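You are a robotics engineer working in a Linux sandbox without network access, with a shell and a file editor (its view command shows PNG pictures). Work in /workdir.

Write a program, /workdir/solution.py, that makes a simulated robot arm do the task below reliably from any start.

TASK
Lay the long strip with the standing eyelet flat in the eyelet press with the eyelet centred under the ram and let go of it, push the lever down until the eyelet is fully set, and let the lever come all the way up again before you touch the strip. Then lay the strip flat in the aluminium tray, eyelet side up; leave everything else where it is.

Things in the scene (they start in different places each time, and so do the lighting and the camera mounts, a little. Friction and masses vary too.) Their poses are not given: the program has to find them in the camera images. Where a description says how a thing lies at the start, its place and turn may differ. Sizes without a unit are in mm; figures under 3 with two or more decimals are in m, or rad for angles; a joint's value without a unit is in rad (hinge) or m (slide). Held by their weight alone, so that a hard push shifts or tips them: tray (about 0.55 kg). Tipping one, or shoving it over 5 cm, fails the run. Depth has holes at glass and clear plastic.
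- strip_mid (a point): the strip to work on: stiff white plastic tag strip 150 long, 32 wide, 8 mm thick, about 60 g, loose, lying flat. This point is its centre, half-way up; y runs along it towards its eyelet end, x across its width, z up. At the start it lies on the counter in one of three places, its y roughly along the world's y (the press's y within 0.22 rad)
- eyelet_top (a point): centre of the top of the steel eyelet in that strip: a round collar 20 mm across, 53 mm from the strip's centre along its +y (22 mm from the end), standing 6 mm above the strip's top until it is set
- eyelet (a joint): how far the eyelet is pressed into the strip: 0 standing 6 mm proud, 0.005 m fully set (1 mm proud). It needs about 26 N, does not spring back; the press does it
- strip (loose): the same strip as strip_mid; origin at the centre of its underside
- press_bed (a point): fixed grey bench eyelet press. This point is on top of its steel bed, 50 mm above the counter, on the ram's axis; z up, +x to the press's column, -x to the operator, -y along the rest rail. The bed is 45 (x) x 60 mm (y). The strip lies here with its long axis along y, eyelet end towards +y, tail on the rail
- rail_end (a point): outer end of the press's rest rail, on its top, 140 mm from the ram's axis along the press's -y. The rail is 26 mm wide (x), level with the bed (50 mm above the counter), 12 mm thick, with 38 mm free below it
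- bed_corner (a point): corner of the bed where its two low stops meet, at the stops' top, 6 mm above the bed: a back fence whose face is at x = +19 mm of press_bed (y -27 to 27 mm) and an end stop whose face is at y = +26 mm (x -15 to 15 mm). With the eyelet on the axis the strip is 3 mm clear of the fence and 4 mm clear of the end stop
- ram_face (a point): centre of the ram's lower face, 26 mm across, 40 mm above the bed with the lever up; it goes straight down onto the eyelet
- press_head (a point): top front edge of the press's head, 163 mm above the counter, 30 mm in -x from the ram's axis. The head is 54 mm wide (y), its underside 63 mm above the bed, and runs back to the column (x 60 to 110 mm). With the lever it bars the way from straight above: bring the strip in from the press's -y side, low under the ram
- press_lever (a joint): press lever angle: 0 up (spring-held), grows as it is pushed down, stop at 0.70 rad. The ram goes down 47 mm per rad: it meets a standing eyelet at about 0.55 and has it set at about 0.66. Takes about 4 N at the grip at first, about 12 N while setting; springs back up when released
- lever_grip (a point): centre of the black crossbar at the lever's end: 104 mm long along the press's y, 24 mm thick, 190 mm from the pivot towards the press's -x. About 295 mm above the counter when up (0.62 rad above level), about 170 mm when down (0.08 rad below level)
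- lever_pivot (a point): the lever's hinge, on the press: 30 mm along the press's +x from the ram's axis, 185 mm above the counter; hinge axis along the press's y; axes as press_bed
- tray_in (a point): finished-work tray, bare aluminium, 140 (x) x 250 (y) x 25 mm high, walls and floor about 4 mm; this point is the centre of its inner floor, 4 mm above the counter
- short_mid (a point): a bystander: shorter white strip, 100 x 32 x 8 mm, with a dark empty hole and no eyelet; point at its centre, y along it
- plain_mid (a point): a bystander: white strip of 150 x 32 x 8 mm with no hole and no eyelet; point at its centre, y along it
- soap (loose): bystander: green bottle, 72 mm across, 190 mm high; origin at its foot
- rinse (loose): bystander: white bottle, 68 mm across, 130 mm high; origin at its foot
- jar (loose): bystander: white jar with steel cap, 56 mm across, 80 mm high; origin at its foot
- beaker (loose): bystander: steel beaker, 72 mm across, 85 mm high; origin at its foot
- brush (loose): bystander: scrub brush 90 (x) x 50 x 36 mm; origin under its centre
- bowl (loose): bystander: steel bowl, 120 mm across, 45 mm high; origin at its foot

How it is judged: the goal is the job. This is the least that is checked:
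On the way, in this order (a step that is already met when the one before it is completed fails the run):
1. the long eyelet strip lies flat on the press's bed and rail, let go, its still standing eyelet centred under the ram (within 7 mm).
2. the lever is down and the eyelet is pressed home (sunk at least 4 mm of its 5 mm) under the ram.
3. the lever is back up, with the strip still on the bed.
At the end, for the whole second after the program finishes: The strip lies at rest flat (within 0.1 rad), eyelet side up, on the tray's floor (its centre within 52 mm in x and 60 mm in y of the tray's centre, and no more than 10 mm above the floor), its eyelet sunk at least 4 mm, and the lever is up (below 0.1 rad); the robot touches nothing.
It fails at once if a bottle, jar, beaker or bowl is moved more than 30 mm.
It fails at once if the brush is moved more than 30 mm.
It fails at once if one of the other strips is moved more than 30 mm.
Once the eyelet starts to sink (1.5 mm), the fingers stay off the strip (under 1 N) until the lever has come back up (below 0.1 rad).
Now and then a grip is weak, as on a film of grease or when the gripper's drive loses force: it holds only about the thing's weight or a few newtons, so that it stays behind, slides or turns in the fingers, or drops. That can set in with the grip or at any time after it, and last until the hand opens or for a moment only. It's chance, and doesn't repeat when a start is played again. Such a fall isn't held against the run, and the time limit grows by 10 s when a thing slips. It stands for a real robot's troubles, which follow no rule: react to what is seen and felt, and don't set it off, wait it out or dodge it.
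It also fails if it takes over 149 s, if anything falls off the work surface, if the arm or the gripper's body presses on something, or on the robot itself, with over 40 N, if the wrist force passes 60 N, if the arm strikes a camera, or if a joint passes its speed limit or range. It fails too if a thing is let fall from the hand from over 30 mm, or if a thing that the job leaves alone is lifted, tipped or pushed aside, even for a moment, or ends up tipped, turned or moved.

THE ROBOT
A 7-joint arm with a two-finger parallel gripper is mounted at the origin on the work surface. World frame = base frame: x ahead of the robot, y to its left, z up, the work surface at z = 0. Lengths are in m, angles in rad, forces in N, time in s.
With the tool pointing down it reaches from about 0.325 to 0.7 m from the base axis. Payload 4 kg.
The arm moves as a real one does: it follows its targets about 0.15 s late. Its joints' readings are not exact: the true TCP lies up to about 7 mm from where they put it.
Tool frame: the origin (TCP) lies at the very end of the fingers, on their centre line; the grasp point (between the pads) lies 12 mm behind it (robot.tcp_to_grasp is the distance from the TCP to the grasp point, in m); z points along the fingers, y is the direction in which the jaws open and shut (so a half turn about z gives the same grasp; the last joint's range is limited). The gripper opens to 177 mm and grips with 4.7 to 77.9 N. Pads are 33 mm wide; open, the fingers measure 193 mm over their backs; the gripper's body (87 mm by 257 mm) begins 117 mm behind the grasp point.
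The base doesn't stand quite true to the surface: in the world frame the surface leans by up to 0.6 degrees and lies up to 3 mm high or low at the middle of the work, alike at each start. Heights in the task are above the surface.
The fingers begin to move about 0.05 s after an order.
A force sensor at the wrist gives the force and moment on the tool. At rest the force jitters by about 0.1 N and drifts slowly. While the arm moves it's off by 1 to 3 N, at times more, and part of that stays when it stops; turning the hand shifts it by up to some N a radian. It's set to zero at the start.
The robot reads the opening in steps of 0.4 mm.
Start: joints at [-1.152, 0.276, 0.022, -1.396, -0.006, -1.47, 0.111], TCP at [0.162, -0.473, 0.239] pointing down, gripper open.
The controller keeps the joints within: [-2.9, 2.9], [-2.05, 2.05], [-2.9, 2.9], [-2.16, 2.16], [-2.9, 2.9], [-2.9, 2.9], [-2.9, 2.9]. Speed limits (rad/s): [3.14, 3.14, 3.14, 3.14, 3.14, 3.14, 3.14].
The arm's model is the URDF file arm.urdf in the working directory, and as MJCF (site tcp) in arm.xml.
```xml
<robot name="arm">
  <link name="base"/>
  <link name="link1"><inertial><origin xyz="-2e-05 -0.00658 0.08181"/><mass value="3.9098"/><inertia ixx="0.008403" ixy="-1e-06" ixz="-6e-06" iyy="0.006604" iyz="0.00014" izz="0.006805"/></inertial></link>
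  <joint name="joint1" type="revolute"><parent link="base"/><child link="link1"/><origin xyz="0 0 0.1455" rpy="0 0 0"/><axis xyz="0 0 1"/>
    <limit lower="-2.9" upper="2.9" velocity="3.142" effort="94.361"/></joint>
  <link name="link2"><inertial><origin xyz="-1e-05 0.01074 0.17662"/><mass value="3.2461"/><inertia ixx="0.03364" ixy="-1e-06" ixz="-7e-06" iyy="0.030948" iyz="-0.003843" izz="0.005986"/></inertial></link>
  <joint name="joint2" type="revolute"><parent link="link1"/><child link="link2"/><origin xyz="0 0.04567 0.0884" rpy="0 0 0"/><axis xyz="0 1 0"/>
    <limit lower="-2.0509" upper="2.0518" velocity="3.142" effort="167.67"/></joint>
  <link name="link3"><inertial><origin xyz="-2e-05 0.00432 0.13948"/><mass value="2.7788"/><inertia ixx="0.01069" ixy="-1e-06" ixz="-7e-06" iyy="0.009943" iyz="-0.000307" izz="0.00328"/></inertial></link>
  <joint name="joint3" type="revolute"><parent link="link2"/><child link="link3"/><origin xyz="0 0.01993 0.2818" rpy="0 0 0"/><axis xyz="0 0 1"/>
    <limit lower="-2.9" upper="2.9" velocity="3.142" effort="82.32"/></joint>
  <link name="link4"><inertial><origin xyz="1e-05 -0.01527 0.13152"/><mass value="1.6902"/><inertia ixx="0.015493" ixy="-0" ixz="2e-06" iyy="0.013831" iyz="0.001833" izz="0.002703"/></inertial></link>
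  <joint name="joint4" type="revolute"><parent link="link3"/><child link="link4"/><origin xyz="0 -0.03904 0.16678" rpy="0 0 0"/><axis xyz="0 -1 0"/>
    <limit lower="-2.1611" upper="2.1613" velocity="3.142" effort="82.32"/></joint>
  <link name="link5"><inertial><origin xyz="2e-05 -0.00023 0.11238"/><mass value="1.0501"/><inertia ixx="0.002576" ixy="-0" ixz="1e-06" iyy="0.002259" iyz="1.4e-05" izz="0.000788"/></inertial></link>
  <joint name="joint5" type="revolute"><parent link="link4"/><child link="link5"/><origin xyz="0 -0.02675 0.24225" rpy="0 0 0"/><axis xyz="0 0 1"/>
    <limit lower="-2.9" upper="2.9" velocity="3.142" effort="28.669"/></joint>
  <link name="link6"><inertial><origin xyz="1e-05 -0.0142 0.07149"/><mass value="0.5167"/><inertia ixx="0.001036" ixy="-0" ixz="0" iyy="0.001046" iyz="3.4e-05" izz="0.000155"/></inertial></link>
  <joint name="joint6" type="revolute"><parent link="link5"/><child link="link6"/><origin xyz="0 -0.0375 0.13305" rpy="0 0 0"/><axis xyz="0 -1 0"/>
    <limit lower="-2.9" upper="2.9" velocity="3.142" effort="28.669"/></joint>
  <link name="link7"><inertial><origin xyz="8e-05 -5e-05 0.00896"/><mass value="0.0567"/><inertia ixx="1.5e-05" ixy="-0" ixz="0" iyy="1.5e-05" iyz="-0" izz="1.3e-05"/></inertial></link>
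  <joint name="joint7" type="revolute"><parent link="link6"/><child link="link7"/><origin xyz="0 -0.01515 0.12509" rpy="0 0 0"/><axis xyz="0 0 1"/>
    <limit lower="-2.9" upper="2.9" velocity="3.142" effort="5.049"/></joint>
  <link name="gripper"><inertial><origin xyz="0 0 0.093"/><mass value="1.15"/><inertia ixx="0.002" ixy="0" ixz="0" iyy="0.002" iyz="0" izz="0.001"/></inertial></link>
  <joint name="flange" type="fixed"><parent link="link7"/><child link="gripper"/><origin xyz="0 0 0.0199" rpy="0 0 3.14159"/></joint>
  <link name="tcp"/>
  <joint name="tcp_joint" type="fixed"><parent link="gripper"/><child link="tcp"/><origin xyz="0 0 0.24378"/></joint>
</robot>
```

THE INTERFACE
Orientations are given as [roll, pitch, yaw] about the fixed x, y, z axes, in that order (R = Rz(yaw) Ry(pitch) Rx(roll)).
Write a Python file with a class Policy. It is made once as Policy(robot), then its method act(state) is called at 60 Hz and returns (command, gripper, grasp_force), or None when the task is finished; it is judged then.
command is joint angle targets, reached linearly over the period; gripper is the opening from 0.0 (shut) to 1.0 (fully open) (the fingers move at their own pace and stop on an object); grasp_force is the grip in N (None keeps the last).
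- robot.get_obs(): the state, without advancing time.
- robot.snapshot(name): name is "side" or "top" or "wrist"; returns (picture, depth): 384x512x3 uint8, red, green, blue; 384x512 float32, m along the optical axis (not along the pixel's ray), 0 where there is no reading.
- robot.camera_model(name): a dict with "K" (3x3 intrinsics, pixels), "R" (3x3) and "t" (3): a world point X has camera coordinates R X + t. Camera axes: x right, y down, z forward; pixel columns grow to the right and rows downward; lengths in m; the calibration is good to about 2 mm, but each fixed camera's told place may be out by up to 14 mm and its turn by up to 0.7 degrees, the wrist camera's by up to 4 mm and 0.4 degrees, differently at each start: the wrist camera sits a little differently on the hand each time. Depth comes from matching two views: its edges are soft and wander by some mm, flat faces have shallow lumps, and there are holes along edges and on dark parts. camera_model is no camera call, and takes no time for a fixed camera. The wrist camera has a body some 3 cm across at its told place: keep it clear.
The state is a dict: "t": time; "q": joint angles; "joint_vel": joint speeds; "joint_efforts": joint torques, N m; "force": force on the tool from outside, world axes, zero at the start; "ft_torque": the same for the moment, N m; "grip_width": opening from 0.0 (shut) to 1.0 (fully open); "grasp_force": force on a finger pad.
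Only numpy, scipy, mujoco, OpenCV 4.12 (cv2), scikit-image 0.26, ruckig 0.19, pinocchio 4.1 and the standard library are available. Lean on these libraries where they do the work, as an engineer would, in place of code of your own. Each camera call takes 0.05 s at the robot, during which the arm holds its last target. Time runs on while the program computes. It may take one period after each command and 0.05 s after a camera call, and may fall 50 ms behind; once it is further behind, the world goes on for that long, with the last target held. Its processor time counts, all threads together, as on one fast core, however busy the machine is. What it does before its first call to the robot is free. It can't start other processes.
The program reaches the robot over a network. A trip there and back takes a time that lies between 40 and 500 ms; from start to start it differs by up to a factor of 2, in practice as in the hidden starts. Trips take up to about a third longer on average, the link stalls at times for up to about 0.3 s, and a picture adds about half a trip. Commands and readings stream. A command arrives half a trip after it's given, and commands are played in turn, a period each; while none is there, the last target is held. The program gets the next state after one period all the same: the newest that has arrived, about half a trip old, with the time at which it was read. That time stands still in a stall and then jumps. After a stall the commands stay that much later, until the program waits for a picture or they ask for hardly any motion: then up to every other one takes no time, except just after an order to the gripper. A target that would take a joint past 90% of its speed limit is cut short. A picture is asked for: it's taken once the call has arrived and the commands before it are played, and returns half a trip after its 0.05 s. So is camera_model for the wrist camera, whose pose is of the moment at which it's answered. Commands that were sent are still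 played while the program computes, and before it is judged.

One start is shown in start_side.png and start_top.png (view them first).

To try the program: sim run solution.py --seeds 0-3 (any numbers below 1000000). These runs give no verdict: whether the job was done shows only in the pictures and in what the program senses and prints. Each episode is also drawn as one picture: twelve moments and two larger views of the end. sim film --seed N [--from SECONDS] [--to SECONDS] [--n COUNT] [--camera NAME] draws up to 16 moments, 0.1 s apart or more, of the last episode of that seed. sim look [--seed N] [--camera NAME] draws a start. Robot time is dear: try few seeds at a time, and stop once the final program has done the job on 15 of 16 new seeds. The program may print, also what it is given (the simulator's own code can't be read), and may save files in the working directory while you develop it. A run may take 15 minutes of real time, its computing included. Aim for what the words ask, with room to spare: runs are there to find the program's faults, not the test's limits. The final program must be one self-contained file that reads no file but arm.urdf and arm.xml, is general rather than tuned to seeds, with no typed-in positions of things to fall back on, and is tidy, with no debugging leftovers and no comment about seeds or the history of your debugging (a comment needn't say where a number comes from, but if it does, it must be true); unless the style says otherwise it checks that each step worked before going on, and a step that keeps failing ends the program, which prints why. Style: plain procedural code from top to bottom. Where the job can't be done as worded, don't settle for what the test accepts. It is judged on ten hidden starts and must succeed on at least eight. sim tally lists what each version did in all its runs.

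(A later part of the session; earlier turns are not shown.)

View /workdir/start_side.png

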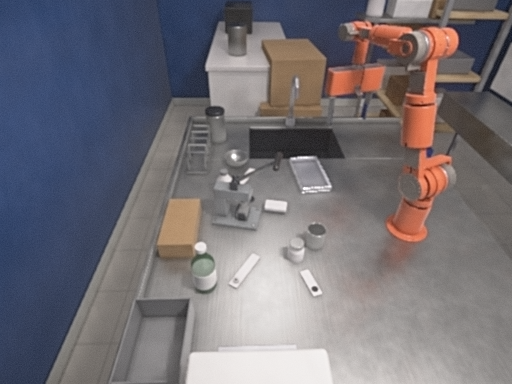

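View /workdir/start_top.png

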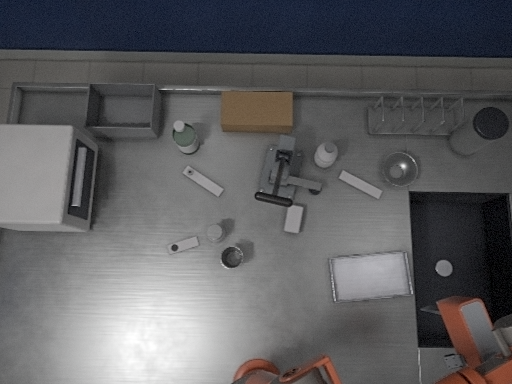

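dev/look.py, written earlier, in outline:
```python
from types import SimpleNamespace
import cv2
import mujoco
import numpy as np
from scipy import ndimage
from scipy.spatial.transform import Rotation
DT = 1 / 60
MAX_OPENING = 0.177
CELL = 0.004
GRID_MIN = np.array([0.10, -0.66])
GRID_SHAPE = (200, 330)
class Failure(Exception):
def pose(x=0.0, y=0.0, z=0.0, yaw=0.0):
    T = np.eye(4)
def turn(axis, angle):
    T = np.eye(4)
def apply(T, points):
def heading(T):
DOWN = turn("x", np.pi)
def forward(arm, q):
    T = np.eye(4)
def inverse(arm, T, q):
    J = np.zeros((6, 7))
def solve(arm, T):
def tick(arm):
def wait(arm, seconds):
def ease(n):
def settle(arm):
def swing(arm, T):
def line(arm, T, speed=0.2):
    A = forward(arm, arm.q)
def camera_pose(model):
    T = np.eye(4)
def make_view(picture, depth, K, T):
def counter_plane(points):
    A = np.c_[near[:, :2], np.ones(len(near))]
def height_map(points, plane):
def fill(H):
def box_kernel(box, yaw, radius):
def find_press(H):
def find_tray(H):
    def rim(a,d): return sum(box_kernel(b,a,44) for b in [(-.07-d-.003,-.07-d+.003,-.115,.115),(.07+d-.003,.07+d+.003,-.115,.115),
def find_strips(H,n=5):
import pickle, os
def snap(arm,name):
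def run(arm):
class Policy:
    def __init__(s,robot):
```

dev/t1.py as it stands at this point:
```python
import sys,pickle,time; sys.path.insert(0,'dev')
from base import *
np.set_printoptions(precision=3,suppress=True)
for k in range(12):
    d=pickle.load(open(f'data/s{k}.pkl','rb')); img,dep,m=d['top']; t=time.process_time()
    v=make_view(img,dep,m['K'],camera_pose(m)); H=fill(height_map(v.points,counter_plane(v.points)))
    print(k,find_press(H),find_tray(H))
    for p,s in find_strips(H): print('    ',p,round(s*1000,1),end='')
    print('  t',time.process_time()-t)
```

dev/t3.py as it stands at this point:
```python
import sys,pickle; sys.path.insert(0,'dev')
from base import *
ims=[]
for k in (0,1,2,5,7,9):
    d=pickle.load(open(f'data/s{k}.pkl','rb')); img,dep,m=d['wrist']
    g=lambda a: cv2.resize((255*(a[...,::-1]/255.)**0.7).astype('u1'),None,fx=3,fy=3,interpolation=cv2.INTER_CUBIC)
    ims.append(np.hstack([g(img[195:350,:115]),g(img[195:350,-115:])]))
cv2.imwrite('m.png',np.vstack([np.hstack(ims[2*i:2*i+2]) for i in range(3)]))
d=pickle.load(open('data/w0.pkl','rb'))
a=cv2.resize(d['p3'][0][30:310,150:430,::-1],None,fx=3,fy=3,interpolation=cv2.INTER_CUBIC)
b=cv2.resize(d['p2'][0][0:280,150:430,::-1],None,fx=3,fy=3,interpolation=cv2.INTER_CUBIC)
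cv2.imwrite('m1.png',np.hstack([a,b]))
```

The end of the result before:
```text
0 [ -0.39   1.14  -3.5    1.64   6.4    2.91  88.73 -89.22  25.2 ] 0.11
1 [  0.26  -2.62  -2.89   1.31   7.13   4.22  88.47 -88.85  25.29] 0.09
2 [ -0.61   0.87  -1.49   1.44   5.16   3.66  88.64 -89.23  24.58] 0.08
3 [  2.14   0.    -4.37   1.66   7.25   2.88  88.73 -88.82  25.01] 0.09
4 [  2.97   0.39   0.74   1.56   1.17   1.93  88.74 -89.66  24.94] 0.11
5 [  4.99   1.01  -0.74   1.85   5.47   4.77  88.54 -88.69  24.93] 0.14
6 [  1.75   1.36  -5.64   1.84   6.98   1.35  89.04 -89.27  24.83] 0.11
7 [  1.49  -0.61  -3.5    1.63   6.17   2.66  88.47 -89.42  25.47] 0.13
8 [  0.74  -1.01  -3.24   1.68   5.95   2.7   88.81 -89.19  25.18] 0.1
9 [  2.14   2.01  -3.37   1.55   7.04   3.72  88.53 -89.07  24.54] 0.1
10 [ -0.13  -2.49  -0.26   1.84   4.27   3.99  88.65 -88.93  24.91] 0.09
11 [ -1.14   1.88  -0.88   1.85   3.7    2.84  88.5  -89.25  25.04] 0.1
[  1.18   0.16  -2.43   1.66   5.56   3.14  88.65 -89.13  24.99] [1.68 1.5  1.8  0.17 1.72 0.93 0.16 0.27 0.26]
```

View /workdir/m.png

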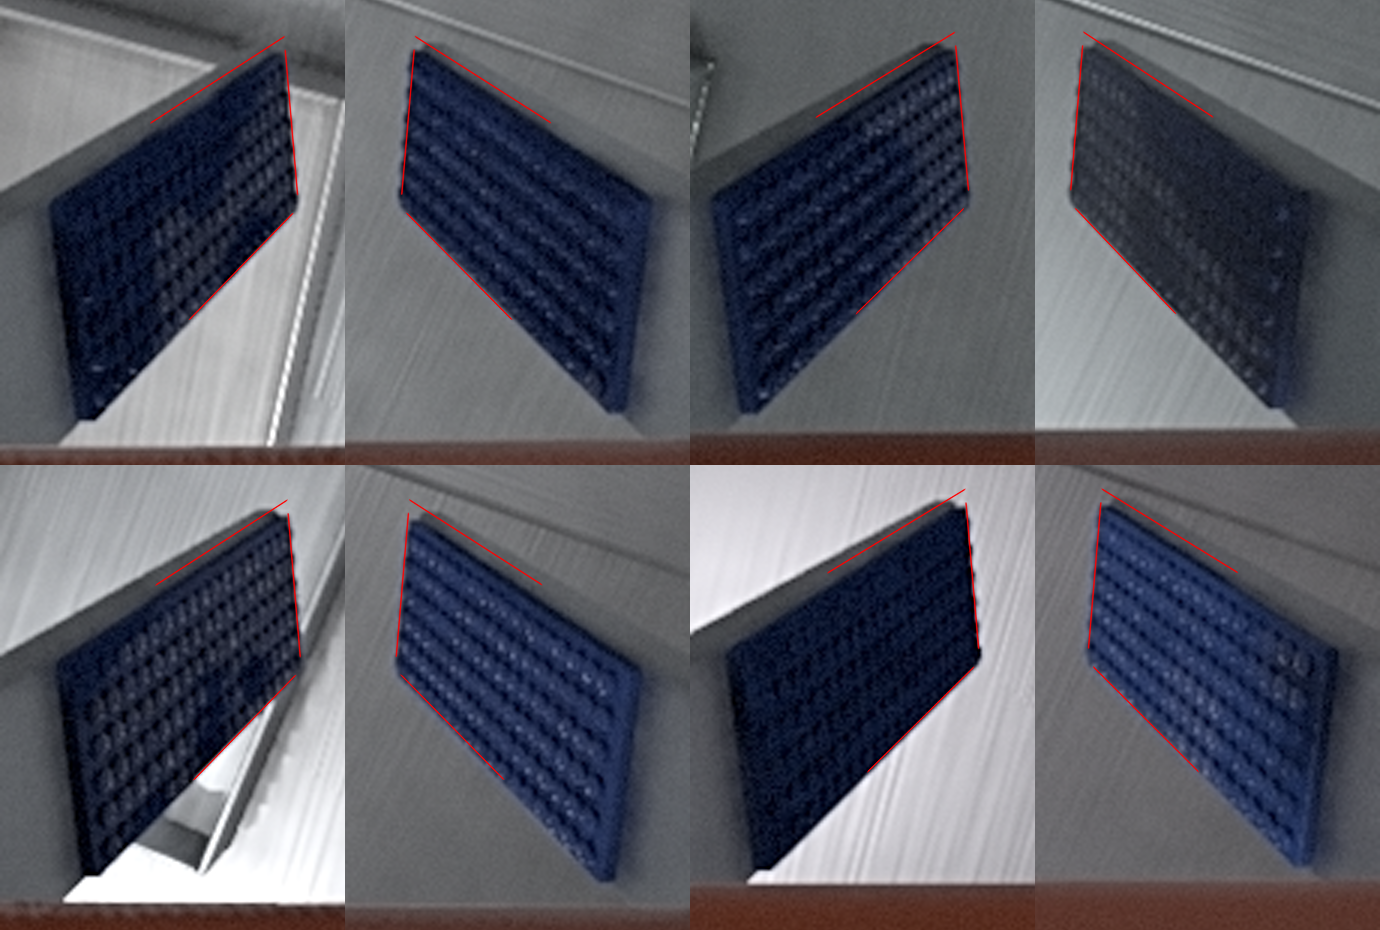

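```bash
cd /workdir; cat > solution.py <<'E'
"""Set a strip's eyelet in the bench press, then lay the strip in the tray.

The top camera gives the rough layout; the wrist camera measures whatever is touched. The strip
is carried balanced by its middle. The lever keeps the hand from bringing it under the ram like
that, so it is rested on the rail and slid in, and later out, by its tail.

Poses are 4x4 matrices, units are m, rad, N and s. The frames of the strip (centre of its
underside), press (press_bed) and tray (tray_in) are the task's. A box is (x0, x1, y0, y1).
Steps that take time are generators that yield one robot command per period.
"""
from types import SimpleNamespace

import cv2
import mujoco
import numpy as np
from numpy.linalg import inv, norm
from scipy import ndimage
from scipy.optimize import least_squares
from scipy.spatial.transform import Rotation

DT = 1 / 60
TRIES = 4

# Hand
FULL_OPENING = 0.177
SQUEEZE = 40.0
TIP_GAP = 0.001            # finger tips above what the strip lies on
HOVER = 0.04               # height of the close look before a grip or a put-down
HIGH = 0.34                # TCP height that clears the lever
HIGH_REACH = 0.62          # radius that the arm reaches comfortably at that height
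MARGIN = 0.012             # least sideways room between the hand and other things

# Strip
LENGTH, WIDTH, THICKNESS = 0.150, 0.032, 0.008
EYELET_Y = 0.053
TAIL_Y = -0.057            # grip that keeps the hand clear of the lever with the strip in the press

# Press
BED_HEIGHT = 0.050
REST_Y = -0.118            # strip's centre when it rests on the rail, clear of the head
PIVOT_X, PIVOT_Z = 0.030, 0.135
LEVER_LENGTH, LEVER_RAISE, BAR_RADIUS = 0.190, 0.62, 0.012

# Height maps
CELL = 0.004
GRID_ORIGIN = np.array([0.10, -0.66])
GRID_SHAPE = (200, 330)
GRID_XY = GRID_ORIGIN + CELL * np.moveaxis(np.indices(GRID_SHAPE), 0, -1)
LEVEL = 0.005


class Failure(Exception):
    """The job cannot go on; the message says why."""


# ---------------------------------------------------------------- geometry

def pose(x=0.0, y=0.0, z=0.0, yaw=0.0):
    c, s = np.cos(yaw), np.sin(yaw)
    return np.array([[c, -s, 0, x], [s, c, 0, y], [0, 0, 1, z], [0, 0, 0, 1.0]])


def turn(axis, angle):
    T = np.eye(4)
    T[:3, :3] = Rotation.from_euler(axis, angle).as_matrix()
    return T


def apply(T, points):
    return np.asarray(points) @ T[:3, :3].T + T[:3, 3]


def wrap(angle):
    return (angle + np.pi) % (2 * np.pi) - np.pi


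def heading(T):
    return np.arctan2(T[1, 0], T[0, 0])


def bearing(T):
    return np.arctan2(T[1, 3], T[0, 3])


def slope(T):
    return np.arccos(min(1.0, abs(T[2, 2])))


def raised(T, rise):
    return pose(z=rise) @ T


def at_height(T, z):
    return raised(T, z - T[2, 3])


def hand_down(x=0.0, y=0.0, z=0.0, yaw=np.pi / 2):
    """Hand pointing down with its camera towards yaw; by default the jaws open along x."""
    return pose(x, y, z, yaw) @ np.diag([1.0, -1, -1, 1])


def inside(points, box):
    x, y = points[..., 0], points[..., 1]
    return (x > box[0]) & (x < box[1]) & (y > box[2]) & (y < box[3])


def between(A, B, shares):
    """Hand poses on the straight line from A to B, turning the way the last joint can follow."""
    spin = wrap(heading(B) - bearing(B)) - wrap(heading(A) - bearing(A)) + bearing(B) - bearing(A)
    lean = cv2.Rodrigues((pose(yaw=-spin) @ B)[:3, :3] @ A[:3, :3].T)[0]
    for s in shares:
        T = pose(*(A[:3, 3] + s * (B[:3, 3] - A[:3, 3])), s * spin)
        T[:3, :3] = T[:3, :3] @ cv2.Rodrigues(s * lean)[0] @ A[:3, :3]
        yield T


# ---------------------------------------------------------------- arm

def forward(arm, q):
    arm.data.qpos[:] = q
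    mujoco.mj_kinematics(arm.model, arm.data)
    T = np.eye(4)
    T[:3, :3], T[:3, 3] = arm.data.site_xmat[0].reshape(3, 3), arm.data.site_xpos[0]
    return T


def inverse(arm, T, q):
    """Joint angles for hand pose T, found from q with joint 3 held; None if there are none."""
    q, jacobian, free = q.copy(), np.zeros((6, 7)), [0, 1, 3, 4, 5, 6]
    for _ in range(30):
        now = forward(arm, q)
        error = np.concatenate([T[:3, 3] - now[:3, 3], cv2.Rodrigues(T[:3, :3] @ now[:3, :3].T)[0][:, 0]])
        if np.abs(error).max() < 2e-5:
            return q if np.all(np.abs(q) < arm.model.jnt_range[:, 1] - 0.02) else None
        mujoco.mj_comPos(arm.model, arm.data)
        mujoco.mj_jacSite(arm.model, arm.data, jacobian[:3], jacobian[3:], 0)
        J = jacobian[:, free]
        step = J.T @ np.linalg.solve(J @ J.T + 1e-6 * np.eye(6), error)
        q[free] += step * min(1.0, 0.4 / np.abs(step).max())
    return None


def reachable(arm, T):
    elbow_up = np.array([bearing(T), 0.4, arm.q[2], -1.3, 0.0, -1.4, wrap(bearing(T) - heading(T))])
    q = inverse(arm, T, elbow_up)
    return q is not None and abs(q[6]) < 2.75


def hand(arm):
    """Where the hand has been told to be."""
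    return forward(arm, arm.q)


def jaw_gap(arm):
    return arm.state["grip_width"] * FULL_OPENING


def tick(arm):
    arm.state = yield arm.q.copy(), arm.opening / FULL_OPENING, SQUEEZE
    if arm.held_width and arm.lost_at is None and jaw_gap(arm) < arm.held_width - 0.006:
        arm.lost_at = forward(arm, arm.state["q"])


def wait(arm, seconds):
    for _ in range(round(seconds / DT)):
        yield from tick(arm)


def catch_up(arm, extra=0.0):
    """Wait until the readings show the arm at rest at its target, then a little longer."""
    yield from wait(arm, 0.1)
    for _ in range(round(1.5 / DT)):
        if np.abs(arm.state["q"] - arm.q).max() < 0.003 and np.abs(arm.state["joint_vel"]).max() < 0.02:
            break
        yield from tick(arm)
    yield from wait(arm, extra)


def eased(seconds):
    s = np.linspace(0, 1, round(seconds / DT) + 1)[1:]
    return s ** 3 * (10 - 15 * s + 6 * s ** 2)


def follow(arm, poses):
    for T in poses:
        q = inverse(arm, T, arm.q)
        if q is None:
            raise Failure(f"the hand cannot reach {T[:3, 3].round(3)}")
        arm.q = q
        yield from tick(arm)


def move(arm, goal, speed=0.25):
    """Straight move, slowed where a joint would otherwise come near its speed limit."""
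    start = hand(arm)
    path = [arm.q]
    for T in between(start, goal, np.linspace(0.1, 1, 10)):
        path.append(inverse(arm, T, path[-1]))
        if path[-1] is None:
            raise Failure(f"the hand cannot reach {T[:3, 3].round(3)}")
    joint_time = 10 * np.abs(np.diff(path, axis=0)).max() / 1.2
    seconds = 0.35 + max(norm(goal[:3, 3] - start[:3, 3]) / speed, joint_time)
    yield from follow(arm, between(start, goal, eased(seconds)))


def move_over(arm, goal):
    """Go to goal with the empty hand by way of a height that clears everything."""
    for T in (hand(arm), goal):
        above = at_height(T, HIGH)
        above[:2, 3] *= min(1.0, HIGH_REACH / norm(T[:2, 3]))
        if T is not goal and T[2, 3] < 0.2:
            yield from move(arm, at_height(T, 0.21))
        yield from move(arm, above, 0.35)
    if goal[2, 3] < 0.2:
        yield from move(arm, at_height(goal, 0.21))
    yield from move(arm, goal)


def open_jaws(arm, opening):
    arm.opening, arm.held_width = opening, None
    for _ in range(round(2.5 / DT)):
        yield from tick(arm)
        if abs(jaw_gap(arm) - opening) < 0.004:
            return
    raise Failure("the jaws do not move to their opening")


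def close_jaws(arm, width):
    """Close on something of this width; tell whether it is between the jaws."""
    arm.opening, arm.lost_at = 0.0, None
    for _ in range(round(2.5 / DT)):
        yield from tick(arm)
        if jaw_gap(arm) < width + 0.003:
            break
    yield from wait(arm, 0.3)
    arm.held_width = width
    return abs(jaw_gap(arm) - width) < 0.003


# ---------------------------------------------------------------- cameras

def camera_pose(model):
    T = np.eye(4)
    T[:3, :3], T[:3, 3] = model["R"].T, -model["R"].T @ model["t"]
    return T


def make_view(picture, depth, K, T):
    """A camera's picture (log brightness), gap-free depth, and the points that it saw."""
    v, u = np.nonzero(depth)
    rays = np.stack([(u - K[0, 2]) / K[0, 0], (v - K[1, 2]) / K[1, 1], np.ones(len(u))], axis=1)
    nearest = ndimage.distance_transform_edt(depth == 0, return_distances=False, return_indices=True)
    return SimpleNamespace(grey=np.log(picture.mean(axis=2) + 10), depth=depth[tuple(nearest)], K=K, T=T,
                           points=apply(T, rays * depth[v, u, None]))


def look(arm):
    """Wrist view, taken once the arm is at rest."""
    for _ in range(3):
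        yield from wait(arm, 0.45)
        picture, depth = arm.robot.snapshot("wrist")
        arm.state = arm.robot.get_obs()
        if np.abs(arm.state["q"] - arm.q).max() < 0.002:
            break
    T = forward(arm, arm.state["q"])
    view = make_view(picture, depth, arm.K, T @ arm.camera)
    view.hand = T
    return view


def project(view, points):
    p = apply(inv(view.T), points) @ view.K.T
    return p[..., :2] / p[..., 2:]


def sample(image, pixels):
    return ndimage.map_coordinates(image, np.moveaxis(pixels[..., ::-1], -1, 0), order=1, cval=np.nan)


def align(view, image, contrast, T, edges, spans):
    """Shift pose T by up to spans (x, y, z, yaw) so that its edges lie on steps in the image."""
    moves = np.diag(spans)[np.nonzero(spans)]
    pieces = np.concatenate([np.linspace(a, b, 8 * max(1, round(norm(b - a) / 0.014))).reshape(-1, 8, 3)
                             for a, b in np.array(edges)])
    pixels = project(view, apply(T, pieces))
    along = pixels[:, -1] - pixels[:, 0]
    across = along[:, ::-1] * (1, -1) / norm(along, axis=1, keepdims=True)
    shifts = np.array([((project(view, apply(T @ pose(*m), pieces)) - pixels).mean(axis=1) * across).sum(axis=1)
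                       for m in moves])
    reach = np.ceil(np.abs(shifts).sum(axis=0).max()) + 4
    offsets = np.arange(-reach, reach, 0.25)
    profiles = sample(image, pixels[:, :, None] + offsets[:, None] * across[:, None, None]).mean(axis=1)
    steps = 4 * np.abs(ndimage.gaussian_filter1d(profiles, 3, order=1, axis=1))
    strengths = np.nan_to_num(np.log1p(steps / contrast))
    best = np.zeros(len(moves))
    for scale in (1.0, 0.15):
        grid = best + scale * (np.indices([17] * len(moves)).reshape(len(moves), -1).T / 8 - 1)
        score = sum(np.interp(at, offsets, strength) for at, strength in zip((grid @ shifts).T, strengths))
        best = grid[score.argmax()]
    return T @ pose(*(best @ moves))


def calibrate_wrist_camera(arm):
    """Correct the camera's told place on the hand by where it sees the open jaws' pads."""
    model = arm.robot.camera_model("wrist")
    picture, depth = arm.robot.snapshot("wrist")
    told = inv(forward(arm, arm.robot.get_obs()["q"])) @ camera_pose(model)
    view = make_view(picture, depth, model["K"], told)
    edges = []
    for y in (-0.089, 0.089):
        edges += [((-0.012, y, -0.002), (0.012, y, -0.002)), ((-0.015, y, -0.005), (-0.015, y, -0.045))]
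    seen = align(view, view.grey, 0.1, np.eye(4), edges, (0.007, 0.007, 0.007, 0))
    arm.K, arm.camera = model["K"], inv(seen) @ told


def fit_plane(points, tolerances):
    """Coefficients of z = a x + b y + c, leaving out points beyond each tolerance in turn."""
    A = np.c_[points[:, :2], np.ones(len(points))]
    plane = np.array([0, 0, np.median(points[:, 2])])
    for tolerance in tolerances:
        keep = np.abs(A @ plane - points[:, 2]) < tolerance
        plane = np.linalg.lstsq(A[keep], points[keep, 2], rcond=None)[0]
    return plane


def height_map(points):
    """Highest point above the counter in each cell (0 where unseen), and the counter's plane."""
    cells = np.round((points[:, :2] - GRID_ORIGIN) / CELL).astype(int)
    on_grid = np.all((cells >= 0) & (cells < GRID_SHAPE), axis=1)
    points, cells = points[on_grid], cells[on_grid]
    plane = fit_plane(points[np.abs(points[:, 2]) < 0.03][::11], (0.01, 0.006, 0.004, 0.003))
    heights = np.full(GRID_SHAPE, -np.inf)
    np.maximum.at(heights, tuple(cells.T), points[:, 2] - points[:, :2] @ plane[:2] - plane[2])
    seen = np.isfinite(heights)
    heights[~seen] = 0
    around = cv2.blur(heights, (3, 3)) / np.maximum(cv2.blur(seen.astype(float), (3, 3)), 0.1)
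    return np.where(seen, heights, around).astype(np.float32), plane


def wrist_map(view):
    beyond_fingers = apply(inv(view.hand), view.points)[:, 2] > 0.01
    return height_map(view.points[beyond_fingers])


def match(layers, yaws, count=1):
    """Best poses for a template: layers of (map, [(box, weight), ...]) whose box means are summed."""
    radius = int(max(np.hypot(max(map(abs, box[:2])), max(map(abs, box[2:])))
                     for _, boxes in layers for box, _ in boxes) / CELL) + 1
    gx, gy = CELL * np.mgrid[-radius:radius + 1, -radius:radius + 1].astype(np.float32)
    score, best_yaw = np.full(GRID_SHAPE, -np.inf), np.zeros(GRID_SHAPE)
    for yaw in yaws:
        x, y = np.cos(yaw) * gx + np.sin(yaw) * gy, np.cos(yaw) * gy - np.sin(yaw) * gx
        total = 0
        for image, boxes in layers:
            kernel = 0
            for (x0, x1, y0, y1), weight in boxes:
                cover = (np.clip(np.minimum(x - x0, x1 - x) / CELL + 0.5, 0, 1)
                         * np.clip(np.minimum(y - y0, y1 - y) / CELL + 0.5, 0, 1))
                kernel = kernel + weight * cover / cover.sum()
            total = total + cv2.filter2D(image.astype(np.float32), -1, kernel, borderType=cv2.BORDER_CONSTANT)
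        best_yaw[total > score] = yaw
        score = np.maximum(score, total)
    found = []
    for _ in range(count):
        cell = np.unravel_index(score.argmax(), GRID_SHAPE)
        T = pose(*GRID_XY[cell], 0, best_yaw[cell])
        found.append((T, score[cell]))
        score[inside((GRID_XY - T[:2, 3]) @ T[:2, :2], (-0.03, 0.03, -0.11, 0.11))] = -np.inf
    return found


def band(heights, low, high):
    return (heights > low) & (heights < high)


def frame(x, y, width, weight):
    """Four boxes of this width along the sides of the rectangle with corners at (+-x, +-y)."""
    w = width / 2
    return ([((s * x - w, s * x + w, -y, y), weight * y / (x + y) / 2) for s in (-1, 1)]
            + [((-x, x, s * y - w, s * y + w), weight * x / (x + y) / 2) for s in (-1, 1)])


# ---------------------------------------------------------------- finding things

def match_press(heights, yaws):
    rail = [((-0.013, 0.013, -0.14, -0.03), 1.0), ((-0.03, -0.018, -0.14, -0.04), -0.3),
            ((0.018, 0.03, -0.14, -0.04), -0.3), ((-0.013, 0.013, -0.16, -0.142), -0.4)]
    layers = [(band(heights, 0.04, 0.06), rail),
              (band(heights, 0.15, 0.23), [((-0.03, 0.11, -0.027, 0.027), 1.0)]),
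              (band(heights, 0.27, 0.32), [((-0.137, -0.113, -0.052, 0.052), 1.0)])]
    return match(layers, yaws)[0]


def match_tray(heights):
    low = np.clip(heights, 0, 0.014) * (heights < 0.03)
    rim = frame(0.068, 0.123, 0.006, 1.0) + frame(0.082, 0.137, 0.006, -0.5) + frame(0.054, 0.109, 0.006, -0.5)
    return match([(low, rim)], np.arange(-0.6, 0.61, 0.04))[0]


def match_strips(heights, count):
    """Long narrow things that stand out by a strip's thickness from whatever is around them."""
    ground = ndimage.grey_opening(ndimage.median_filter(heights, 3), size=(15, 15))
    ridges = np.clip(heights - ground, 0, 0.011)
    boxes = [((-0.014, 0.014, -0.073, 0.073), 1.0)] + frame(0.026, 0.085, 0.012, -1.0)
    return match([(ridges, boxes)], np.arange(-np.pi / 2, np.pi / 2, 0.08), count)


def level_on(view, T, box, z, window):
    """Pose T moved and tilted so that its plane at z lies on the points seen inside box."""
    points = apply(inv(T), view.points) - (0, 0, z)
    points = points[inside(points, box) & (np.abs(points[:, 2]) < window)]
    if len(points) < 100:
        return None
    across, along, rise = fit_plane(points, (window, window / 2, 0.003, 0.002))
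    T = T @ pose(z=z + rise) @ turn("x", np.arctan(along)) @ turn("y", -np.arctan(across))
    if abs(T[2, 0]) < 0.12:    # too narrow to tell so small a roll from the depth's lumps
        T = T @ turn("y", np.arcsin(T[2, 0]))
    return T @ pose(z=-z)


def fit_press(view, guess):
    heights, plane = wrist_map(view)
    heights[norm(GRID_XY - apply(guess, (0, -0.08, 0))[:2], axis=-1) > 0.13] = 0
    T, score = match_press(heights * (heights < 0.1), heading(guess) + np.arange(-0.12, 0.13, 0.02))
    rail = (-0.009, 0.009, -0.132, -0.03)
    T = level_on(view, at_height(T, T[:2, 3] @ plane[:2] + plane[2] + BED_HEIGHT), rail, 0, 0.008)
    if score < 0.6 or T is None:
        return None
    middle = pose(y=-0.085)
    edges = [((x, -0.053, 0), (x, 0.051, 0)) for x in (-0.013, 0.013)] + [((-0.012, -0.055, 0), (0.012, -0.055, 0))]
    T = align(view, view.depth, 0.002, T @ middle, edges, (0.006, 0.008, 0, 0.05))
    edges += [((s * 0.014, 0.055, 0), (s * 0.022, 0.055, 0)) for s in (-1, 1)]
    return align(view, view.grey, 0.03, T, edges, (0.0015, 0.002, 0, 0.015)) @ inv(middle)


def fit_strip(view, guess, seen_to=LENGTH / 2, window=0.008):
    """The strip's pose near guess, from its part between the tail and y = seen_to; else None."""
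    x, y, z = WIDTH / 2, LENGTH / 2, THICKNESS
    edges = [((s * x, -y + 0.002, z), (s * x, seen_to - 0.002, z)) for s in (-1, 1)]
    edges += [((-x + 0.002, end, z), (x - 0.002, end, z)) for end in (-y, y) if end <= seen_to]
    top = (-0.010, 0.010, -0.066, min(seen_to, 0.038))
    T = level_on(view, guess, top, z, window)
    if T is None:
        return None
    T = level_on(view, align(view, view.depth, 0.001, T, edges, (0.007, 0.012, 0, 0.08)), top, z, 0.004)
    if T is None:
        return None
    T = align(view, view.grey, 0.03, T, edges, (0.002, 0.0025, 0, 0.02))
    points = apply(inv(T), view.points)
    points = points[inside(points, (-0.011, 0.011, -0.07, min(seen_to, 0.07))) & (np.abs(points[:, 2] - z) < 0.0025)]
    counts = np.histogram(points[:, 1], 6, (-0.07, min(seen_to, 0.04)))[0]
    return T if counts.min() > 0.35 * counts.max() else None


def bore_darkness(view, strip, y):
    """How much darker than the strip the darkest spot near (0, y) on its top is."""
    spot = [(dx, y + dy, THICKNESS + 0.003) for dx in np.linspace(-0.004, 0.004, 5) for dy in np.linspace(-0.008, 0.008, 9)]
    middle = [(0, dy, THICKNESS) for dy in np.linspace(-0.03, 0.03, 9)]
    spot, middle = (sample(view.grey, project(view, apply(strip, p))) for p in (spot, middle))
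    return np.nan_to_num(np.median(middle) - spot.min())


def eyelet_height(view, strip):
    """Height of the eyelet's collar above the strip's top."""
    points = apply(inv(strip), view.points) - (0, EYELET_Y, THICKNESS)
    points = points[np.abs(points[:, 2]) < 0.012]
    radius = norm(points[:, :2], axis=1)
    collar, around = points[radius < 0.007], points[(radius > 0.013) & inside(points, (-0.012, 0.012, -0.03, 0.018))]
    if min(len(collar), len(around)) < 10:
        return np.nan
    return np.median(collar[:, 2]) - np.median(around[:, 2])


def eyelet_strip_in(view, heights, plane):
    """Pose of the long strip with the eyelet, if it is in this wrist view."""
    for T, score in match_strips(heights, 4):
        footprint = inside((GRID_XY - T[:2, 3]) @ T[:2, :2], (-0.01, 0.01, -0.06, 0.06))
        top = T[:2, 3] @ plane[:2] + plane[2] + np.median(heights[footprint])
        strip = fit_strip(view, at_height(T, top - THICKNESS), window=0.006 + np.ptp(heights[footprint]) / 2)
        if score < 0.004 or strip is None:
            continue
        ahead, behind = (bore_darkness(view, strip, y) for y in (EYELET_Y, -EYELET_Y))
        if abs(ahead - behind) > 0.25:
            return strip if ahead > behind else strip @ pose(yaw=np.pi)
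    return None


def survey(arm):
    """Rough layout from the top camera."""
    model = arm.robot.camera_model("top")
    view = make_view(*arm.robot.snapshot("top"), model["K"], camera_pose(model))
    heights, plane = height_map(view.points)
    press, press_score = match_press(heights, np.arange(-0.6, 0.61, 0.04))
    tray, tray_score = match_tray(heights)
    if press_score < 1.3 or tray_score < 0.004:
        raise Failure("the top camera does not show both the press and the tray")
    ranked = []
    for T, score in match_strips(heights * (heights < 0.03), 5):
        T = at_height(T, T[:2, 3] @ plane[:2] + plane[2])
        ranked.append((score + 0.004 * min(0.4, max(bore_darkness(view, T, y) for y in (-EYELET_Y, EYELET_Y))), T))
    places = [T for _, T in sorted(ranked, key=lambda entry: -entry[0])]
    return SimpleNamespace(press=at_height(press, BED_HEIGHT), tray=at_height(tray, 0.004), places=places, heights=heights)


def measure_press(arm, scene):
    """Measure the press closely, and shift the rough layout to agree with it."""
    viewpoint = scene.press @ hand_down(y=-0.15, z=0.07)
    yield from move(arm, at_height(viewpoint, hand(arm)[2, 3]), 0.35)
    yield from open_jaws(arm, 0.06)
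    yield from move(arm, viewpoint)
    for _ in range(TRIES):
        press = fit_press((yield from look(arm)), scene.press)
        if press is not None:
            break
    else:
        raise Failure("the wrist camera does not find the press's rail")
    shift = (press - scene.press)[:2, 3]
    scene.press, scene.tray = press, pose(*shift) @ scene.tray
    tall = np.where(scene.heights > 0.018, scene.heights, 0)
    scene.tall = ndimage.shift(tall, shift / CELL, order=0)
    arm.opening = FULL_OPENING if False else arm.opening


def find_strip(arm, scene, places):
    """Look down on each place in turn until the eyelet strip is seen; map what stands around it."""
    for place in places:
        viewpoint = hand_down(place[0, 3], place[1, 3], HIGH)
        viewpoint[:2, 3] *= min(1.0, HIGH_REACH / norm(viewpoint[:2, 3]))
        yield from move_over(arm, viewpoint)
        yield from open_jaws(arm, FULL_OPENING)
        view = yield from look(arm)
        heights, plane = wrist_map(view)
        strip = eyelet_strip_in(view, heights, plane)
        if strip is not None:
            heights[inside((GRID_XY - strip[:2, 3]) @ strip[:2, :2], (-0.023, 0.023, -0.082, 0.082))] = 0
            scene.room = room_map(np.maximum(heights, scene.tall))
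            return strip
    raise Failure("the eyelet strip is not to be seen, eyelet side up, where it should be")


# ---------------------------------------------------------------- keeping clear

def room_map(heights):
    """Per height level and cell, the sideways distance to anything that stands higher."""
    cap = [(band(heights, 0.175, 0.205), [((-0.012, 0.012, -0.012, 0.012), 1.0)]),
           (heights > 0.14, frame(0.04, 0.04, 0.012, -3.0))]
    soap, score = match(cap, [0.0])[0]
    if score > 0.3:    # only the cap of the clear bottle gives depth
        heights = np.maximum(heights, 0.19 * (norm(GRID_XY - soap[:2, 3], axis=-1) < 0.038))
    return np.array([CELL * cv2.distanceTransform((heights < z + 0.005).astype(np.uint8), cv2.DIST_L2, 5)
                     for z in np.arange(0, 0.33, LEVEL)])


def block(x0, x1, y0, y1, z):
    xs, ys = (np.linspace(a, b, int((b - a) / 0.012) + 2) for a, b in ((x0, x1), (y0, y1)))
    return np.array([(x, y, z) for x in xs for y in ys])


def hand_points(opening):
    """Undersides of the fingers, the gripper's body and the camera, the last two 15 mm too low."""
    y = opening / 2
    return np.concatenate([block(-0.017, 0.017, y, y + 0.008, 0), block(-0.017, 0.017, -y - 0.008, -y, 0),
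                           block(-0.062, 0.044, -0.129, 0.129, -0.114), block(0.044, 0.09, -0.02, 0.02, -0.19)])


def room(scene, points, poses):
    """Least sideways room left for these points over these poses."""
    points = np.concatenate([apply(T, points) for T in poses])
    cells = np.c_[points[:, 2] / LEVEL, (points[:, :2] - GRID_ORIGIN) / CELL + 0.5]
    cells = np.clip(cells, 0, np.array(scene.room.shape) - 1).astype(int)
    return scene.room[tuple(cells.T)].min()


def side_grip(y=0.0, yaw=np.pi / 2):
    return SimpleNamespace(T=hand_down(0, y, TIP_GAP, yaw), width=WIDTH, opening=WIDTH + 0.028)


def end_grip(yaw):
    return SimpleNamespace(T=hand_down(0, 0, TIP_GAP, yaw), width=LENGTH, opening=FULL_OPENING)


def balanced_grip(arm, scene, strip):
    """A grip across the strip's middle that has room, or None."""
    for y in (0.002, -0.006, 0.01):
        for yaw in (np.pi / 2, -np.pi / 2):
            grip = side_grip(y, yaw)
            if room(scene, hand_points(grip.opening), [strip @ grip.T]) > MARGIN and reachable(arm, strip @ grip.T):
                return grip
            if reachable(arm, strip @ grip.T):
                break
    return None


def plan_shift(arm, scene, strip):
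    """A grip, and a place to slide the strip to with it, where its middle can be gripped."""
    grips = [side_grip(y) for y in (-0.02, 0.02, -0.04, 0.04, TAIL_Y, -TAIL_Y)] + [end_grip(0), end_grip(np.pi)]
    outline, middle = block(-WIDTH / 2, WIDTH / 2, -LENGTH / 2, LENGTH / 2, 0), side_grip()
    options = []
    for grip in grips:
        points = hand_points(grip.opening)
        first = room(scene, points, [strip @ grip.T])
        if first < 0.005 or not reachable(arm, strip @ grip.T):
            continue
        points = np.concatenate([apply(grip.T, points), outline])
        for distance in (0.02, 0.04, 0.06, 0.09, 0.12):
            for angle in np.arange(0, 2 * np.pi, np.pi / 8):
                step = distance * np.array([np.cos(angle), np.sin(angle)])
                goal = pose(*step) @ strip
                last = room(scene, hand_points(middle.opening), [goal @ middle.T])
                if last > MARGIN + 0.008:
                    way = room(scene, points, [pose(*(s * step)) @ strip for s in np.linspace(0.15, 1, 7)])
                    options.append((min(first, way, 0.02) - 0.03 * distance, grip, goal))
    for merit, grip, goal in sorted(options, key=lambda option: -option[0]):
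        if merit > 0.003 and reachable(arm, goal @ grip.T) and reachable(arm, goal @ middle.T):
            return grip, goal
    raise Failure("there is no room to grip the strip")


def plan_route(arm, scene, grip, start, goal):
    """The lowest level route for the loaded hand: straight, or round the front of the lever."""
    outline = apply(inv(grip.T), block(-WIDTH / 2, WIDTH / 2, -LENGTH / 2, LENGTH / 2, -0.015))
    points = np.concatenate([hand_points(grip.width), outline])
    left, right = (scene.press @ pose(-0.2, y) @ grip.T for y in (0.13, -0.13))
    for z in np.arange(max(start[2, 3], goal[2, 3]) + HOVER, HIGH + 0.02, 0.015):
        for via in ([], [right], [left, right]):
            route = [at_height(T, z) for T in (start, *via, goal)]
            poses = [T for A, B in zip(route, route[1:]) for T in between(A, B, np.linspace(0, 1, 21))]
            needed = min(0.02, max(0.005, room(scene, points, [start, raised(goal, HOVER)]) - 0.001))
            if room(scene, points, poses) >= needed and all(reachable(arm, T) for T in poses[::5]):
                return route
    raise Failure("there is no clear way to carry the strip")


# ---------------------------------------------------------------- handling the strip

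def hover(arm, strip, grip, seen_to=LENGTH / 2):
    """Go to just above a grip on the strip and measure the strip from there."""
    yield from move(arm, raised(strip @ grip.T, HOVER), 0.15)
    view = yield from look(arm)
    return fit_strip(view, strip, seen_to), view


def take(arm, strip, grip):
    """From just above, go down and grip; tell whether the strip is between the jaws."""
    yield from move(arm, raised(strip @ grip.T, 0.015), 0.1)
    yield from move(arm, strip @ grip.T, 0.04)
    yield from wait(arm, 0.15)
    return (yield from close_jaws(arm, grip.width))


def let_go(arm, grip):
    yield from wait(arm, 0.2)
    yield from open_jaws(arm, grip.opening)
    yield from move(arm, raised(hand(arm), HOVER), 0.15)


def slide(arm, strip, grip, goal):
    """Move the strip a short way, barely off its support, and let go of it."""
    if (yield from take(arm, strip, grip)):
        yield from move(arm, raised(hand(arm), 0.003))
        yield from move(arm, raised(goal @ grip.T, 0.003), 0.06)
        yield from move(arm, goal @ grip.T)
    yield from let_go(arm, grip)


def carry(arm, scene, strip, grip, goal):
    """Pick the strip up and lay it at goal. Returns where it was lost, or None if it arrived."""
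    route = plan_route(arm, scene, grip, strip @ grip.T, goal @ grip.T)
    if not (yield from take(arm, strip, grip)):
        yield from let_go(arm, grip)
        return strip
    yield from move(arm, raised(hand(arm), 0.02), 0.06)
    for T in route + [raised(goal @ grip.T, 0.025)]:
        yield from move(arm, T, 0.2)
        if arm.lost_at is not None:
            break
    view = yield from look(arm)
    if arm.lost_at is not None:
        lost_at = arm.lost_at
        yield from open_jaws(arm, grip.opening)
        return lost_at
    held = fit_strip(view, view.hand @ inv(grip.T))
    if held is None:
        raise Failure("the strip has turned in the fingers")
    if goal[2, 3] < 0.02:
        floor = apply(inv(goal), view.points)
        goal = raised(goal, np.median(floor[inside(floor, (-0.05, 0.05, -0.08, 0.08)) & (np.abs(floor[:, 2]) < 0.01), 2]))
    yield from move(arm, raised(goal, 0.0007) @ inv(held) @ view.hand, 0.03)
    yield from let_go(arm, grip)
    return None


def fetch(arm, scene, places, goal):
    """Find the strip on the counter and bring it to goal, going after it if it is lost."""
    for _ in range(TRIES + 1):
        strip = yield from find_strip(arm, scene, places)
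        places = [strip]
        grip, shifted = balanced_grip(arm, scene, strip), None
        if grip is None:
            grip, shifted = plan_shift(arm, scene, strip)
        arm.opening = grip.opening
        yield from move_over(arm, raised(strip @ grip.T, 0.2))
        strip, _ = yield from hover(arm, strip, grip)
        if strip is None:
            continue
        if shifted is not None:
            yield from slide(arm, strip, grip, at_height(shifted, strip[2, 3]))
            places = [shifted]
            continue
        lost_at = yield from carry(arm, scene, strip, grip, goal)
        if lost_at is None:
            return
        print("lost hold of the strip; looking for it")
        places = [lost_at]
    raise Failure("the strip keeps getting away")


def slide_on_rail(arm, scene, strip, y, tolerance):
    """Slide the strip by its tail until it lies straight and flat on the rail with its centre at y."""
    grip, goal = side_grip(TAIL_Y), scene.press @ pose(y=y)
    for _ in range(TRIES + 1):
        seen_to = min(0.05, -0.032 - (inv(scene.press) @ strip)[1, 3])
        strip, _ = yield from hover(arm, strip, grip, seen_to)
        if strip is None:
            raise Failure("the strip is not on the rail")
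        miss = apply(inv(goal) @ strip, (0, EYELET_Y, 0)) - (0, EYELET_Y, 0)
        if norm(miss[:2]) < tolerance and abs(miss[2]) < 0.003:
            return strip
        yield from slide(arm, strip, grip, goal)
        strip = goal
    raise Failure("the strip cannot be brought into place on the rail")


# ---------------------------------------------------------------- the lever

def bar_at(angle):
    """Centre of the lever's crossbar in the press's frame."""
    return np.array([PIVOT_X - LEVER_LENGTH * np.cos(LEVER_RAISE - angle), 0,
                     PIVOT_Z + LEVER_LENGTH * np.sin(LEVER_RAISE - angle)])


def bar_offset(view, press):
    """How far the crossbar is seen from its place with the lever up; None if it is not there."""
    points = apply(inv(press), view.points) - bar_at(0)
    points = points[(np.abs(points[:, 0]) < 0.025) & (np.abs(points[:, 2]) < 0.025)
                    & (np.abs(np.abs(points[:, 1]) - 0.027) < 0.009)][:, [0, 2]]
    if len(points) < 100:
        return None
    fit = least_squares(lambda c: norm(points - c, axis=1) - BAR_RADIUS, np.median(points, axis=0) - (0, 0.01),
                        loss="cauchy", f_scale=0.001)
    return np.array([fit.x[0], 0, fit.x[1]])


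def work_lever(arm, scene):
    """Push the lever down until the eyelet bottoms out, and let it come all the way up."""
    above = scene.press @ hand_down(*(bar_at(0) + (0, 0, BAR_RADIUS + 0.035)), yaw=0)
    yield from move_over(arm, above)
    offset = bar_offset((yield from look(arm)), scene.press)
    if offset is None or norm(offset) > 0.015:
        raise Failure("the lever's crossbar is not where the press has it")
    yield from open_jaws(arm, 0.02)

    def on_bar(angle):
        return scene.press @ hand_down(*(bar_at(angle) + offset + (0, 0, BAR_RADIUS)), yaw=0)

    def sweep(start, end, seconds):
        return follow(arm, (on_bar(start + s * (end - start)) for s in eased(seconds)))

    yield from move(arm, on_bar(-0.03), 0.1)
    yield from catch_up(arm)
    free = arm.state["force"][2]
    yield from sweep(-0.03, 0.52, 2.5)
    angle = 0.52
    while angle < 0.72:
        yield from sweep(angle, angle + 0.01, 0.2)
        angle += 0.01
        yield from catch_up(arm, 0.5)
        push = arm.state["force"][2] - free
        print(round(angle, 3), round(push, 1))
        if push > 22:
            break
    yield from sweep(angle, -0.03, 2.5)
    yield from move(arm, above, 0.1)
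    after = bar_offset((yield from look(arm)), scene.press)
    print(offset, after)
    if after is None or norm(after - offset) > 0.005:
        raise Failure("the lever has not come back up")


# ---------------------------------------------------------------- the job

def job(arm):
    calibrate_wrist_camera(arm)
    scene = survey(arm)
    yield from measure_press(arm, scene)
    rest = scene.press @ pose(y=REST_Y)
    yield from fetch(arm, scene, scene.places, rest)
    strip = yield from slide_on_rail(arm, scene, rest, -EYELET_Y, 0.002)
    yield from work_lever(arm, scene)
    arm.opening = side_grip().opening
    yield from move_over(arm, raised(strip @ side_grip(TAIL_Y).T, 0.16))
    strip = yield from slide_on_rail(arm, scene, strip, REST_Y, 0.005)
    grip = side_grip(0.002)
    strip, view = yield from hover(arm, strip, grip)
    print("eyelet", eyelet_height(view, strip))
    lost_at = yield from carry(arm, scene, strip, grip, scene.tray)
    if lost_at is not None:
        yield from fetch(arm, scene, [lost_at], scene.tray)
    yield from move(arm, raised(hand(arm), 0.1))
    yield from look(arm)


class Policy:
    def __init__(self, robot):
        model = mujoco.MjModel.from_xml_path("arm.xml")
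        state = robot.get_obs()
        self.arm = SimpleNamespace(robot=robot, model=model, data=mujoco.MjData(model), state=state,
                                   q=np.array(state["q"]), opening=FULL_OPENING, held_width=None, lost_at=None)
        self.steps = job(self.arm)
        self.started = False

    def act(self, state):
        try:
            command = self.steps.send(state if self.started else None)
        except StopIteration:
            return None
        except Failure as failure:
            print(f"stopped: {failure}")
            return None
        self.started = True
        return command
E
cat > dev/t5.py <<'E'
import sys,pickle,time; sys.path.insert(0,'.')
from solution import *
np.set_printoptions(precision=3,suppress=True)
xy=lambda T: np.r_[T[:3,3],heading(T)]
class R:
    def __init__(s,d): s.d=d
    def camera_model(s,n): return s.d[n][2]
    def snapshot(s,n): return s.d[n][:2]
    def get_obs(s): return s.d['obs']
for k in range(12):
    d=pickle.load(open(f'data/s{k}.pkl','rb')); p=Policy(R(d)); arm=p.arm; t=time.process_time()
    calibrate_wrist_camera(arm); sc=survey(arm)
    print(k,arm.camera[:3,3]*1e3,xy(sc.press),xy(sc.tray),[xy(T)[[0,1]] for T in sc.places],round(time.process_time()-t,2))
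    if k==6: a6,s6=arm,sc
w=pickle.load(open('data/w0.pkl','rb'))
def V(n):
    img,dep,m,F=w[n]; v=make_view(img,dep,m['K'],F@a6.camera); v.hand=F; return v
np.set_printoptions(precision=4)
for n in ('p1','p2','p3'):
    t=time.process_time();T=fit_press(V(n),s6.press); print(n,xy(T),T[2,:2],time.process_time()-t)
print(bar_offset(V('p4'),T))
for n in ('sh0','s0','sh1','p4','tray'):
    t=time.process_time();v=V(n); T=eyelet_strip_in(v,*wrist_map(v)); print(n,T is not None and (xy(T),T[2,:2],eyelet_height(v,T),bore_darkness(v,T,.053),bore_darkness(v,T,-.053)),time.process_time()-t)
E
python dev/t5.py
```

```text
0 [  73.755   -0.492 -222.008] [ 0.62   0.136  0.05  -0.24 ] [ 0.356 -0.24   0.004  0.04 ] [array([ 0.112, -0.584]), array([ 0.576, -0.196]), array([ 0.212, -0.648]), array([ 0.224, -0.592]), array([0.688, 0.072])] 1.04
1 [  73.14     3.138 -222.625] [0.548 0.144 0.05  0.16 ] [ 0.48  -0.192  0.004 -0.04 ] [array([ 0.112, -0.584]), array([ 0.508, -0.516]), array([0.592, 0.368]), array([0.64, 0.12]), array([0.54 , 0.196])] 0.99
2 [  74.012   -0.357 -223.978] [ 0.644  0.096  0.05  -0.2  ] [ 0.38  -0.352  0.004 -0.12 ] [array([0.636, 0.292]), array([ 0.48 , -0.532]), array([0.468, 0.3  ]), array([0.728, 0.032]), array([ 0.112, -0.592])] 1.03
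3 [  71.259    0.516 -221.223] [0.664 0.076 0.05  0.   ] [ 0.528 -0.372  0.004 -0.08 ] [array([0.748, 0.032]), array([0.46 , 0.184]), array([ 0.22 , -0.648]), array([ 0.112, -0.6  ]), array([ 0.22 , -0.592])] 0.97
4 [  70.514    0.122 -226.121] [ 0.604  0.016  0.05  -0.24 ] [ 0.416 -0.288  0.004 -0.08 ] [array([ 0.224, -0.552]), array([ 0.68 , -0.044]), array([ 0.112, -0.588]), array([0.616, 0.068]), array([ 0.64, -0.3 ])] 1.05
5 [  68.507   -0.49  -224.505] [ 0.648  0.016  0.05  -0.12 ] [ 0.468 -0.248  0.004 -0.12 ] [array([ 0.112, -0.584]), array([ 0.176, -0.648]), array([0.532, 0.264]), array([ 0.736, -0.036]), array([0.672, 0.064])] 1.01
6 [  71.653   -0.891 -220.125] [ 0.608  0.012  0.05  -0.04 ] [ 0.48  -0.356  0.004 -0.04 ] [array([ 0.112, -0.588]), array([0.628, 0.06 ]), array([ 0.684, -0.04 ]), array([ 0.528, -0.54 ]), array([ 0.232, -0.588])] 0.92
7 [  71.875    1.122 -222.103] [ 0.652  0.012  0.05  -0.12 ] [ 0.528 -0.304  0.004  0.08 ] [array([ 0.112, -0.588]), array([ 0.736, -0.04 ]), array([0.688, 0.06 ]), array([0.512, 0.324]), array([ 0.372, -0.54 ])] 1.08
8 [  72.614    1.514 -222.224] [0.584 0.068 0.05  0.08 ] [ 0.348 -0.272  0.004 -0.04 ] [array([ 0.112, -0.588]), array([0.588, 0.116]), array([0.676, 0.032]), array([0.472, 0.208]), array([ 0.224, -0.588])] 0.95
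9 [  71.255   -1.49  -222.217] [0.672 0.052 0.05  0.12 ] [ 0.416 -0.208  0.004  0.08 ] [array([ 0.528, -0.528]), array([ 0.568, -0.224]), array([0.76 , 0.016]), array([0.692, 0.104]), array([ 0.216, -0.52 ])] 0.96
10 [  73.488    3.01  -225.119] [ 0.628  0.084  0.05  -0.2  ] [ 0.424 -0.352  0.004  0.08 ] [array([ 0.112, -0.584]), array([ 0.516, -0.524]), array([ 0.296, -0.528]), array([0.708, 0.02 ]), array([0.596, 0.288])] 0.98
11 [  74.499   -1.37  -224.509] [ 0.544  0.104  0.05  -0.24 ] [ 0.376 -0.284  0.004 -0.08 ] [array([ 0.516, -0.22 ]), array([ 0.112, -0.588]), array([ 0.508, -0.536]), array([ 0.176, -0.648]), array([0.62, 0.04])] 1.0
p1 [ 0.607   0.0081  0.0506 -0.0562] [ 0.0001 -0.0061] 0.5092726949999999
p2 [ 0.6079  0.008   0.051  -0.0572] [-0.    -0.008] 0.5612022660000004
p3 [ 0.6073  0.0094  0.0505 -0.0536] [-0.     -0.0072] 0.570002637
[0.0024 0.     0.0017]
sh0 (array([ 0.654 ,  0.2314,  0.0001, -0.0432]), array([ 0.0001, -0.0096]), np.float64(0.005751644293379477), np.float64(1.2680661141618552), np.float64(0.016547382001722788)) 0.7585942209999992
s0 (array([ 0.6545,  0.2321,  0.0009, -0.04  ]), array([-0.    , -0.0096]), np.float64(0.006056276688399637), np.float64(1.2198296111319578), np.float64(-0.016441424656401082)) 0.7054231129999984
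sh1 (array([ 0.655 ,  0.2316,  0.0003, -0.0409]), array([-0.    , -0.0058]), np.float64(0.006247975500782059), np.float64(1.316693323499285), np.float64(0.033025323971604514)) 0.7069881669999987
p4 (array([ 0.6522,  0.2349, -0.0006, -0.0417]), array([ 0.    , -0.0031]), np.float64(0.0060890511512636395), np.float64(1.3975047170795758), np.float64(0.061280573876716815)) 0.6718173559999983
tray (array([ 0.4632, -0.4756,  0.0025,  1.5272]), array([-0.5688,  0.0028]), np.float64(-0.003088546081119692), np.float64(0.8556815073449764), np.float64(0.20374998405840028)) 0.6870075239999984
```

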